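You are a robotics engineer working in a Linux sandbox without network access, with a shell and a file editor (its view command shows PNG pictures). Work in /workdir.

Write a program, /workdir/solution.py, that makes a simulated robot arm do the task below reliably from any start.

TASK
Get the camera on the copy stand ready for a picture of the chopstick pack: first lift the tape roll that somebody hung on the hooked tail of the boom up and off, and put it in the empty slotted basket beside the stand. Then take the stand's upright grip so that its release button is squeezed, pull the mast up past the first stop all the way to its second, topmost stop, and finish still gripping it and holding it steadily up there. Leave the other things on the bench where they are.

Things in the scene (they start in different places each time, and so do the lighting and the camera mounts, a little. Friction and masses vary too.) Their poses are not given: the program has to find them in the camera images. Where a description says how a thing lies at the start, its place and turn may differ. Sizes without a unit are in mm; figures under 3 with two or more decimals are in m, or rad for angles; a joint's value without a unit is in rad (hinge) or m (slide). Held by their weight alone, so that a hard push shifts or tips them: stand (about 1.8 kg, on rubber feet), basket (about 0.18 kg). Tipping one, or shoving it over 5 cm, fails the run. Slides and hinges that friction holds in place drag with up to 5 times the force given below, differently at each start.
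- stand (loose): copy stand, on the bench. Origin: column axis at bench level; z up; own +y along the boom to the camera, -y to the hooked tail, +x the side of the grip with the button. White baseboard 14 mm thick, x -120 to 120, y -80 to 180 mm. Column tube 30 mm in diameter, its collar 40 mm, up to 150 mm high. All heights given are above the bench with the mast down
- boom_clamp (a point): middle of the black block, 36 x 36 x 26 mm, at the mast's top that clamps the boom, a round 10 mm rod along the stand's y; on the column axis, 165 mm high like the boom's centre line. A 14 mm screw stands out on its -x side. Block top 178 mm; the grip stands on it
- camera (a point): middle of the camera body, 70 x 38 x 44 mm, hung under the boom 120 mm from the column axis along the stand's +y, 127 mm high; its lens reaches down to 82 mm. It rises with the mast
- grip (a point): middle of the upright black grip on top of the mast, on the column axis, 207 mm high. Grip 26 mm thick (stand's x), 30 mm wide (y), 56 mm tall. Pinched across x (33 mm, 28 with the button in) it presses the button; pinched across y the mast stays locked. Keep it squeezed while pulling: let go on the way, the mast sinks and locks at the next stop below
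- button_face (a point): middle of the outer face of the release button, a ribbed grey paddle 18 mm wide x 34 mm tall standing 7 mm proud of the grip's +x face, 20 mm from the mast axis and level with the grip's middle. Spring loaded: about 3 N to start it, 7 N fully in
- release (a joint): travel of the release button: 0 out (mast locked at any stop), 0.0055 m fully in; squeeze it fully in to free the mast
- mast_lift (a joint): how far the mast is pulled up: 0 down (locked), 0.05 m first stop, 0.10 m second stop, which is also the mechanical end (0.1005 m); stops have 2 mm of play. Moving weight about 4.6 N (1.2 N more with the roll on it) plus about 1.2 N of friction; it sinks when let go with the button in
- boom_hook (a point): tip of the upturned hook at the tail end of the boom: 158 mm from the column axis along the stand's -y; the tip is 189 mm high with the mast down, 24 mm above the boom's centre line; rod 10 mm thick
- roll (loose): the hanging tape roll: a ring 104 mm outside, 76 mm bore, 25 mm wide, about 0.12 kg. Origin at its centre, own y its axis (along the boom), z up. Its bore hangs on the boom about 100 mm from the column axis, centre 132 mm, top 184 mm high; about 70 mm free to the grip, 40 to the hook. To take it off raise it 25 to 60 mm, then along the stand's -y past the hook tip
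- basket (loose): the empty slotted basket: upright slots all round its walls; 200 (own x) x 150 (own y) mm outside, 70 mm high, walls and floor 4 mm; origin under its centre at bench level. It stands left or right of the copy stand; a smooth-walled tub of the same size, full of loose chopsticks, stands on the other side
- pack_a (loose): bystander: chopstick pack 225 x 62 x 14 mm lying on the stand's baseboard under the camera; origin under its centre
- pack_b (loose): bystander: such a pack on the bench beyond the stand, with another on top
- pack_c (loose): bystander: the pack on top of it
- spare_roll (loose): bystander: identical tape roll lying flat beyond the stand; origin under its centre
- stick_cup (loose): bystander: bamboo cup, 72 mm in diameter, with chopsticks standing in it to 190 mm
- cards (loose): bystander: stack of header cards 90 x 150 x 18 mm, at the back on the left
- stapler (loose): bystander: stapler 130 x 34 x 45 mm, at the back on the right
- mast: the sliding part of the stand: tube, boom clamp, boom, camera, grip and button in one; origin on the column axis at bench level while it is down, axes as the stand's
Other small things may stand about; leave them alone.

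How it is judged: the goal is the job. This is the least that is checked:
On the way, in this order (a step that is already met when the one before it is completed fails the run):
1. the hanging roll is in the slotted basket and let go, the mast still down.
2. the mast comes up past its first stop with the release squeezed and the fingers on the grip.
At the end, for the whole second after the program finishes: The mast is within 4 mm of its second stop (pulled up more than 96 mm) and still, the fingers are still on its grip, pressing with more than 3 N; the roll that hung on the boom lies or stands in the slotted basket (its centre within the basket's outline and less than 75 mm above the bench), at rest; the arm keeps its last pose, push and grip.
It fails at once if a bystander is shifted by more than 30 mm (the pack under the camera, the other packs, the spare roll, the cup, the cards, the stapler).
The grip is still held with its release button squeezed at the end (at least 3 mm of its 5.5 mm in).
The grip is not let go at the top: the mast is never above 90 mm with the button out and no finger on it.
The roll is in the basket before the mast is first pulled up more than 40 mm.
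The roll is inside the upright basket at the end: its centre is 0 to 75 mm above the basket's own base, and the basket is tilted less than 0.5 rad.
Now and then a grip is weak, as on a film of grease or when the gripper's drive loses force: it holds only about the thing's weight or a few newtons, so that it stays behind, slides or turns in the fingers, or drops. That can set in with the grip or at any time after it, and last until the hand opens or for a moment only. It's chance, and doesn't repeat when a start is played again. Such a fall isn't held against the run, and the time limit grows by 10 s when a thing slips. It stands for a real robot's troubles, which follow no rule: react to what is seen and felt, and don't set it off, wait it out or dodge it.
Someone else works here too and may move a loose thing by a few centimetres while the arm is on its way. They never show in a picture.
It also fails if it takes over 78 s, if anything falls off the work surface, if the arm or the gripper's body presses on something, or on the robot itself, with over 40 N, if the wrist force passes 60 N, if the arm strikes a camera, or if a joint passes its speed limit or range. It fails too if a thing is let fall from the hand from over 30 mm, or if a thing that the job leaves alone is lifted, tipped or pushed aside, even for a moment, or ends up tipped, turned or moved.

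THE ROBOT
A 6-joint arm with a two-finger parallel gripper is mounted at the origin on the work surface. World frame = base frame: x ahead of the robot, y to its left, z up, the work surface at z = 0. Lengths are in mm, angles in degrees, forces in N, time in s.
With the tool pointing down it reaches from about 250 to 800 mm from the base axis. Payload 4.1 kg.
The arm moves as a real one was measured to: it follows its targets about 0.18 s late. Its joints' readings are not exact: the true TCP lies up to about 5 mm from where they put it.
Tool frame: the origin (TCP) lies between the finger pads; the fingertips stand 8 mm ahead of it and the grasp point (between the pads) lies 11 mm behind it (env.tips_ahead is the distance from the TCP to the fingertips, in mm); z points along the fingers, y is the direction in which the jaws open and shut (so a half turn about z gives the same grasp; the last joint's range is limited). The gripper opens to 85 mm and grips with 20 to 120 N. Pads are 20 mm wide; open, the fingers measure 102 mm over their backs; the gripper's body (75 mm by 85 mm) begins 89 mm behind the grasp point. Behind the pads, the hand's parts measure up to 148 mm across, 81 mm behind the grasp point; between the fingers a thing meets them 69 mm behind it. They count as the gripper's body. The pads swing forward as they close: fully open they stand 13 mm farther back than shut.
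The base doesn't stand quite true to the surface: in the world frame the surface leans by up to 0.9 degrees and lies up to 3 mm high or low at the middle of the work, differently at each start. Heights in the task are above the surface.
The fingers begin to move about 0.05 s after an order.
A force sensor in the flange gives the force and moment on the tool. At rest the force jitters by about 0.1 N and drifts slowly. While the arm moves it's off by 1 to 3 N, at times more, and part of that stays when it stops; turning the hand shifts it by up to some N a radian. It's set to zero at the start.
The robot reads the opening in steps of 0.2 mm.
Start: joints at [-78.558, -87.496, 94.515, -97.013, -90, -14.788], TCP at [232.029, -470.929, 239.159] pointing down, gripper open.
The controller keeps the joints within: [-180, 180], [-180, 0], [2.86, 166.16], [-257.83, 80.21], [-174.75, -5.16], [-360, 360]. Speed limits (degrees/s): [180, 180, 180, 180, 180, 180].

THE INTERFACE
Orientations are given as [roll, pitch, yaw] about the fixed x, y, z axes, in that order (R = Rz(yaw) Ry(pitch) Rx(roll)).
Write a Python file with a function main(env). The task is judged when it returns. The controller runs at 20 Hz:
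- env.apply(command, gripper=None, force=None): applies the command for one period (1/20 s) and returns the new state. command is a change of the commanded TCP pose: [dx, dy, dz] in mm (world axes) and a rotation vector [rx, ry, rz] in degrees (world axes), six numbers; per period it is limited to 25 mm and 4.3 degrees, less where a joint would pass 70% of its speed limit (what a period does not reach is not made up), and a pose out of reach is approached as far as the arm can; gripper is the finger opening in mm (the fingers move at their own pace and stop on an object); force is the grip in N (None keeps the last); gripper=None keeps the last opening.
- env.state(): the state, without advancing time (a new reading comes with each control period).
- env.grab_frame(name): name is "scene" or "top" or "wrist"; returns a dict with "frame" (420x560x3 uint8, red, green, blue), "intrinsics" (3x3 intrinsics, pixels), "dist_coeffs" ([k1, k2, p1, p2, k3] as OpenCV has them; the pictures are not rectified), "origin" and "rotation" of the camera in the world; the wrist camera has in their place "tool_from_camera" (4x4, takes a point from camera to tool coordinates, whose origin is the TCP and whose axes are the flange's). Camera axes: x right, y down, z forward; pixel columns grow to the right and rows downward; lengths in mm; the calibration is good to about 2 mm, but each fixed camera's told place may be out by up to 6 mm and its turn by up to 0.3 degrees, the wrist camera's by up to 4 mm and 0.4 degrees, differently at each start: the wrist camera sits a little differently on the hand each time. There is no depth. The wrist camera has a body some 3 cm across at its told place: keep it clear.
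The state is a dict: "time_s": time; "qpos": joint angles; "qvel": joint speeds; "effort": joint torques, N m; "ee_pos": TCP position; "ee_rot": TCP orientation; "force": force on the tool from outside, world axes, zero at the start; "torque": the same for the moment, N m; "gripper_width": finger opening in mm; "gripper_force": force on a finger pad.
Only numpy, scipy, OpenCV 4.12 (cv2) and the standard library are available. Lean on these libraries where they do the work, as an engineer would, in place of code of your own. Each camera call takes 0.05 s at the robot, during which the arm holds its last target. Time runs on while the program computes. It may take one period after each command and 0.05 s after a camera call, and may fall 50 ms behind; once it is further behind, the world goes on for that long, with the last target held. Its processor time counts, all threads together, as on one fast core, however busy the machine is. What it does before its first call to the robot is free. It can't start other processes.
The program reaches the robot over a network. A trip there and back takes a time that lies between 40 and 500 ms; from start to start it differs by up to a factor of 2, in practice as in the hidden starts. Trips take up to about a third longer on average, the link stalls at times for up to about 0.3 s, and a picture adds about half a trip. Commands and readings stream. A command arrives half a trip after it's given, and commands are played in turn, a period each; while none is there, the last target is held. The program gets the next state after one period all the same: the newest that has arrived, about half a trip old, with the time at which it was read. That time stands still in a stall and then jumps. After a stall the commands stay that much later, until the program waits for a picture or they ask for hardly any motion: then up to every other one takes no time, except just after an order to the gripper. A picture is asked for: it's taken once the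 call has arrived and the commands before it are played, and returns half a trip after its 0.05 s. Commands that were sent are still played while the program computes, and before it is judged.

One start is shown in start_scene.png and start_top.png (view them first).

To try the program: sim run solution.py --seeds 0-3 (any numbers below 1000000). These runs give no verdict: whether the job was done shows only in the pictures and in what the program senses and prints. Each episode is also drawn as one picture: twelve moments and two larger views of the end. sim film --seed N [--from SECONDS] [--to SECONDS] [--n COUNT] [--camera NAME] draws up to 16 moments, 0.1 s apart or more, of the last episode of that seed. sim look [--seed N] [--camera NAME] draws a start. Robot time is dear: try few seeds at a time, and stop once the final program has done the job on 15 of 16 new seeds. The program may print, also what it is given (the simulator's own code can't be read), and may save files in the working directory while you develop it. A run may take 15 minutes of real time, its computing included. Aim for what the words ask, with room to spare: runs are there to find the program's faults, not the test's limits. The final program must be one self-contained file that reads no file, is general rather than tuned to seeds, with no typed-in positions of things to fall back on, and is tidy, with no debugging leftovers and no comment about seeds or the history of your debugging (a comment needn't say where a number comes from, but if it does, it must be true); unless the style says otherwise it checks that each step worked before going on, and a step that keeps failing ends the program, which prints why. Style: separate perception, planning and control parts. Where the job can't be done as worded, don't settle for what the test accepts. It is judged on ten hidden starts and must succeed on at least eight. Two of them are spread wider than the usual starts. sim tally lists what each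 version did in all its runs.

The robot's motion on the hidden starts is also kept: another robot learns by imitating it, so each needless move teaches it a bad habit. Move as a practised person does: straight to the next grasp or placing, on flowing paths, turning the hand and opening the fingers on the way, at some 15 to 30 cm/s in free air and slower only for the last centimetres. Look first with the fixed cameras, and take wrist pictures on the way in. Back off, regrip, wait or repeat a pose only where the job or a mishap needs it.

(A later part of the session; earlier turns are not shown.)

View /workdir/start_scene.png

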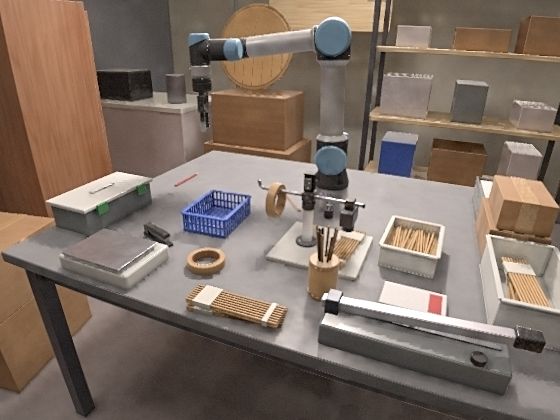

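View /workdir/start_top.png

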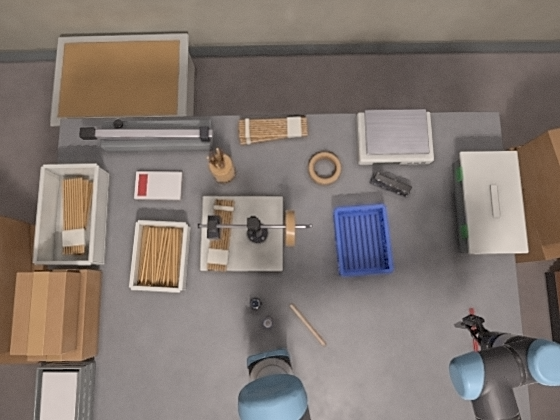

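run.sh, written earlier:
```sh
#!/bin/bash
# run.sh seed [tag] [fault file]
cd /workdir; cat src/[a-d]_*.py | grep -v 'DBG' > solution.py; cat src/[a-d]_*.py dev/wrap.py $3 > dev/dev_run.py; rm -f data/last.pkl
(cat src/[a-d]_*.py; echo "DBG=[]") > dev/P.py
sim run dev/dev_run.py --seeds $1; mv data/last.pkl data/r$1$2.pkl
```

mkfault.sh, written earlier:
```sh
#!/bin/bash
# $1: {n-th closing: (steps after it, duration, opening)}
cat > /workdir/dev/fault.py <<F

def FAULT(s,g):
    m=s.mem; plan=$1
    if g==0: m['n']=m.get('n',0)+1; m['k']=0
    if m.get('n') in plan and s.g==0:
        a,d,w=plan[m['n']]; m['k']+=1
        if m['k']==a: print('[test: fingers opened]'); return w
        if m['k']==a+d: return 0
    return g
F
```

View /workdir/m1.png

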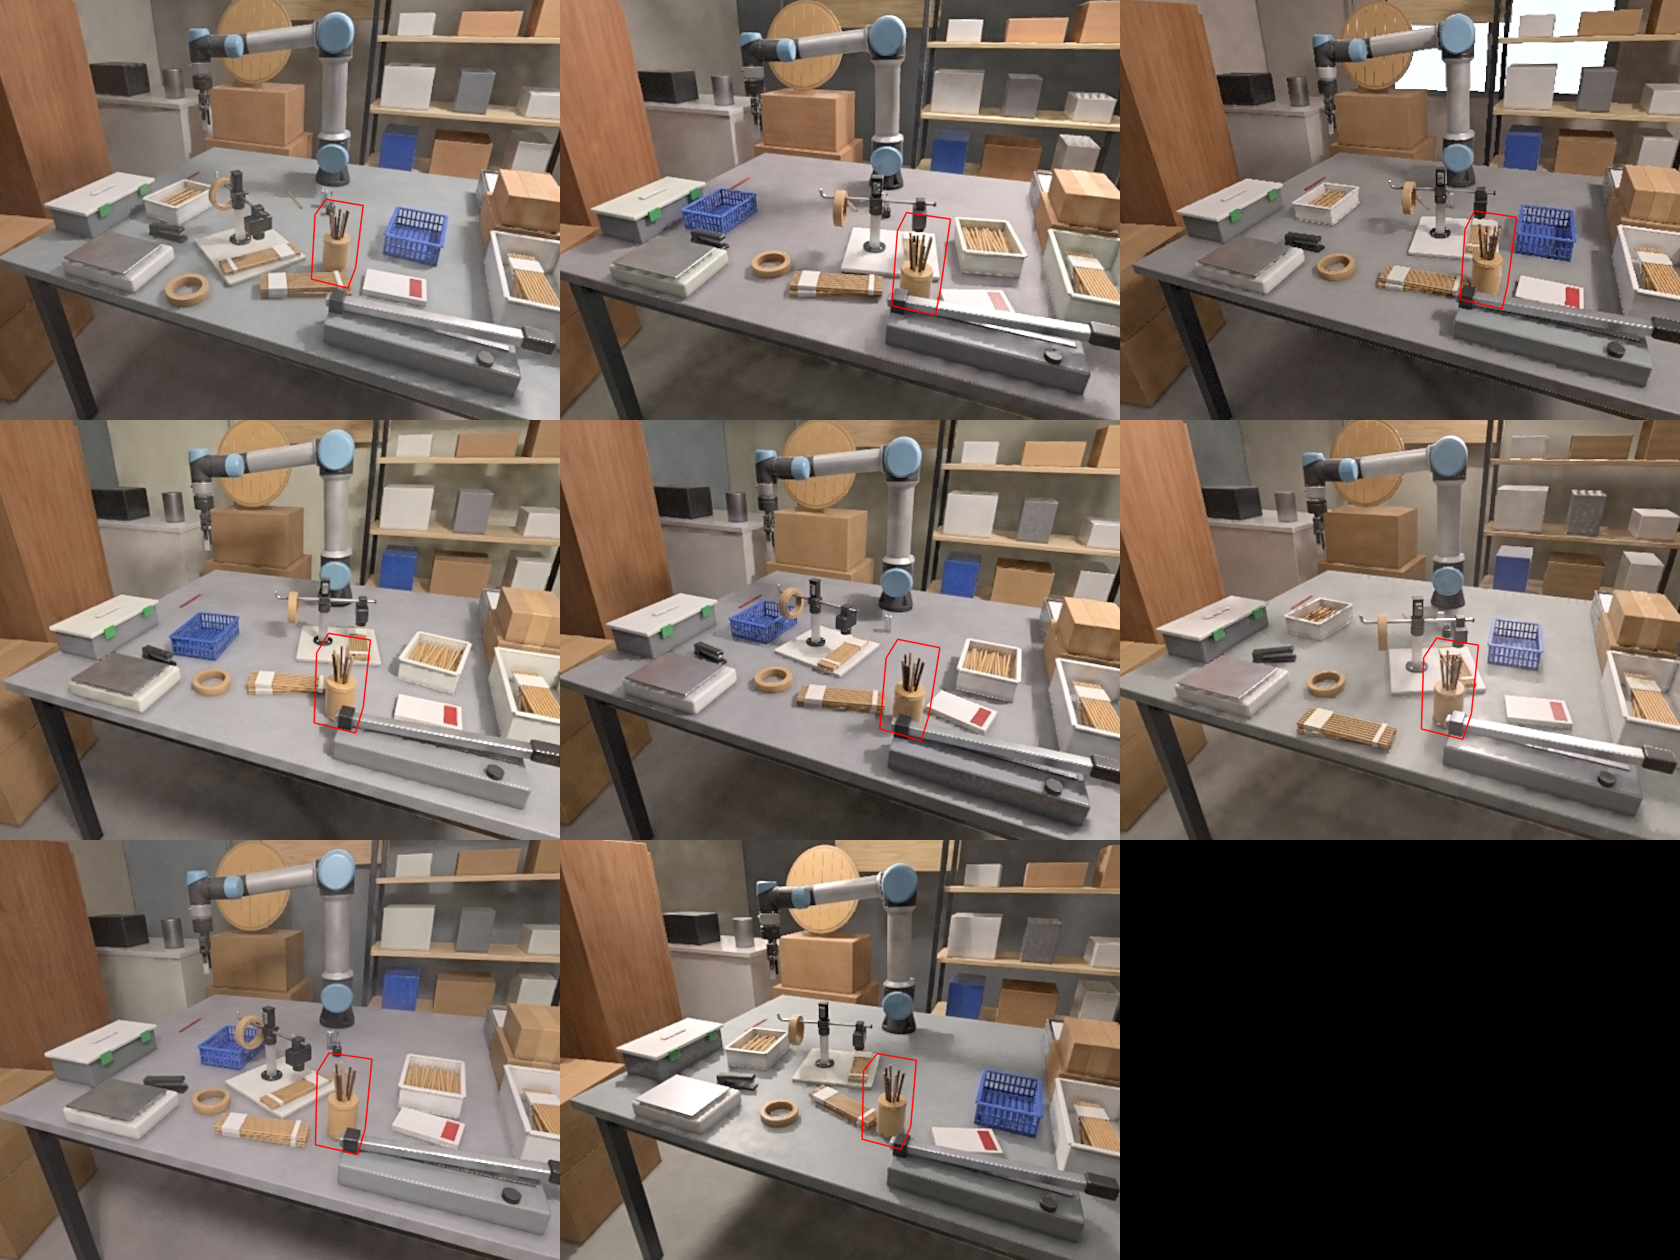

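```bash
cd /workdir; PYTHONPATH=dev python3 - <<'E'
from ed import edit
edit('c_plan',("    def cost(legs):","def plan_descent"),'''    plans = [[Leg(via, FAST, 90) for via in route] + [Leg(goal)] for route in routes]
    paths = [evenly_spaced(path_points(start, legs)[0], 12) for legs in plans]
    gaps = np.full(len(plans), -np.inf)
    for i in np.argsort([len(path) for path in paths], kind="stable"):
        gaps[i] = clearance(layout, body, paths[i]).min()
        if gaps[i] >= wanted:
            break
    return plans[gaps.argmax()]


''',"- 3)\n\n    plans","- 3)\n    plans",
"def trajectory(",'''def evenly_spaced(poses, spacing):
    way = np.r_[0, np.cumsum(np.linalg.norm(np.diff(poses, axis=0), axis=1))]
    marks = np.linspace(0, way[-1], int(way[-1] / spacing) + 2)
    return np.stack([np.interp(marks, way, column) for column in poses.T], axis=1)


def trajectory(''',
"    return np.vstack([hand_points(ROLL_OPENING), roll_rims(held, count=20)])",'''    """Points on the hand and the roll that it holds, the bore counted as solid."""
    return np.vstack([hand_points(ROLL_OPENING), roll_rims(held, count=20), roll_rims(held, 28, 8), held.centre])''',
"ROLL_WIDTH / 2 - CLEARANCE\n","ROLL_WIDTH / 2 - 1.5 * CLEARANCE\n","Leg(free, FAST, 18)","Leg(free, FAST, 25)",
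"(-22, -12, 128)","(-BESIDE_BOOM, -12, 128)","- 22 * np.cross","- BESIDE_BOOM * np.cross","[-22, along","[-BESIDE_BOOM, along",
"CARRY_HEIGHT = 120","BESIDE_BOOM = 24.0  # from the boom's centre line to the middle of the pads that pass it\nCARRY_HEIGHT = 120")
E
(cat src/[a-d]_*.py; echo "DBG=[]") > dev/P.py; sed -i 's/cl\[0\])<7/cl[0])<4/' dev/t12.py; python3 dev/t12.py
cat > dev/fault.py <<'E'

_g=_Env.grab_frame
def _shifted(s,n):
    f=_g(s,n)
    if n!='wrist' and len(s.shots)<3: f=dict(f,origin=np.array(f['origin'])+(-32,30,0))
    return f
_Env.grab_frame=_shifted
E
dev/run.sh 100 m dev/fault.py; dev/mkfault.sh '{1:(44,5,36)}'; dev/run.sh 6 g dev/fault.py
```

```text
[578.6 189.5   0.   47.5] [ 389.7 -448.2    0.   -17.6] [719.2 123.1] [ 56.7  -2.3 -44.5 545.6  26.   30.9   7. ]
cl1 cl2 cl3 cl4 cl5 wall roll step turn rmin rmax zmax dyaw dyaw2 T cpu
[[ 50.   -2.3 -44.5  14.5  14.5  19.3   5.9  14.    1.9 255.6 412.3 210.  -90.    0.    6.1   0.5]
 [ 53.4   4.8  10.2  48.3  23.   22.9   6.3  14.2   2.2 287.5 518.4 210.   -1.5   0.    6.5   0.6]
 [ 58.7   9.   10.9 181.8  26.   38.6   9.   14.4   3.  440.3 649.9 240.    0.    0.    9.    0.9]
 [ 58.7   9.   11.3 365.2  29.2  43.5  12.5  14.5   4.  616.6 772.8 343.    0.    0.   10.6   1.3]
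 [ 58.7   9.   11.3 545.6  30.1  43.9  12.5  14.5   4.1 703.3 858.7 343.   30.    0.   11.2   1.6]]
seed 100: ran (16.87 s, 0.47 s of it while the program computed)
  peaks (forces smoothed over 0.04 s; joint_speed as a share of its limit): {'wrist_N': 27.47, 'joint_speed': 0.53}
  printed:
    The roll is in the basket and the mast is held at its top stop.
    stand [525.88 -43.34   0.   -14.71   0.     0.  ] [1.] None
    basket [ 521.68 -256.81    0.     -0.06] [0.99] 17.0
    cup [700. 210.   0.] 1.97 1.42
    stand [565.1  -65.92  -2.46 -14.73   0.     0.  ] [1.] None
    stand [564.28 -65.28  -6.44 -14.33  -1.24   0.89] [0.78 1.  ] 0.0
    stand [565.71 -66.5   -1.74 -14.74  -1.24   0.89] [0.97] None
    stand [565.65 -66.28  -1.62 -14.61  -0.78   0.09] [0.97 1.  ] 0.0
    roll [-100.64    0.06   -0.08] [0.99] 0.97
    held [-2.55 -0.18 -3.53] [1.]
    basket [ 503.66 -279.68   -2.42    0.42] [0.56] 10.0
    inbasket 550
    inbasket 2476
    stand [564.28 -65.79  -0.63 -14.75  -0.78   0.09] [1.] None
    stand [564.38 -65.61  -0.39 -14.74  -0.35   0.04] [1.   0.96] 0.0
    slip 0.25 0.99
    pull True 100.9 [  0.25  -0.34 -13.88] 26.003999999999998
seed 100 drawn, picture: /workdir/pics/film_20_100.png
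1 run
seed 6: ran (25.05 s, 0.94 s of it while the program computed)
  peaks (forces smoothed over 0.04 s; joint_speed as a share of its limit): {'wrist_N': 13.72, 'joint_speed': 0.66}
  printed:
    [test: fingers opened]
    The roll slipped out of the fingers.
    The roll isn't seen in the basket; looking for it.
    The roll is in the basket and the mast is held at its top stop.
    stand [579.51  50.     0.    24.05   0.     0.  ] [1.] None
    basket [358.39 311.08   0.     3.34] [1.] 17.0
    cup [772. 194.   0.] 1.56 1.14
    stand [584.18  52.93   2.49  24.23   0.     0.  ] [1.] None
    stand [584.28  53.06   2.27  24.27  -0.36   0.4 ] [1.   0.96] 0.0
    roll [-99.89   0.05  -0.95] [1.] 0.97
    spot [380.  30.  15.] 5347.0
    spot [380.  40.  15.] 5706.0
    basket [358.43 311.07   0.     3.43] [1.] 17.0
    fallen [(array([398.64,  33.03,  17.24,  -0.88,   0.33]), 0.05), (array([399.13,  33.03,  18.2 ,   0.08,   0.57]), 0.07), (array([398.75,  33.08,  25.42,   9.78,   0.16]), 0.14)]
    held [-0.02  0.63 -2.29] [1.]
    basket [363.11 315.38   3.33   3.52] [0.96] 11.0
    inbasket 3579
    stand [586.    52.72   2.41  24.18  -0.36   0.4 ] [1.] None
    stand [585.89  52.72   2.32  24.2   -0.1    0.26] [1. 1.] 0.0
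    slip 0.75 0.96
    pull True 100.3 [  0.03  -0.09 -12.85] 26.003999999999998
seed 6 drawn, picture: /workdir/pics/film_21_6.png
1 run
```

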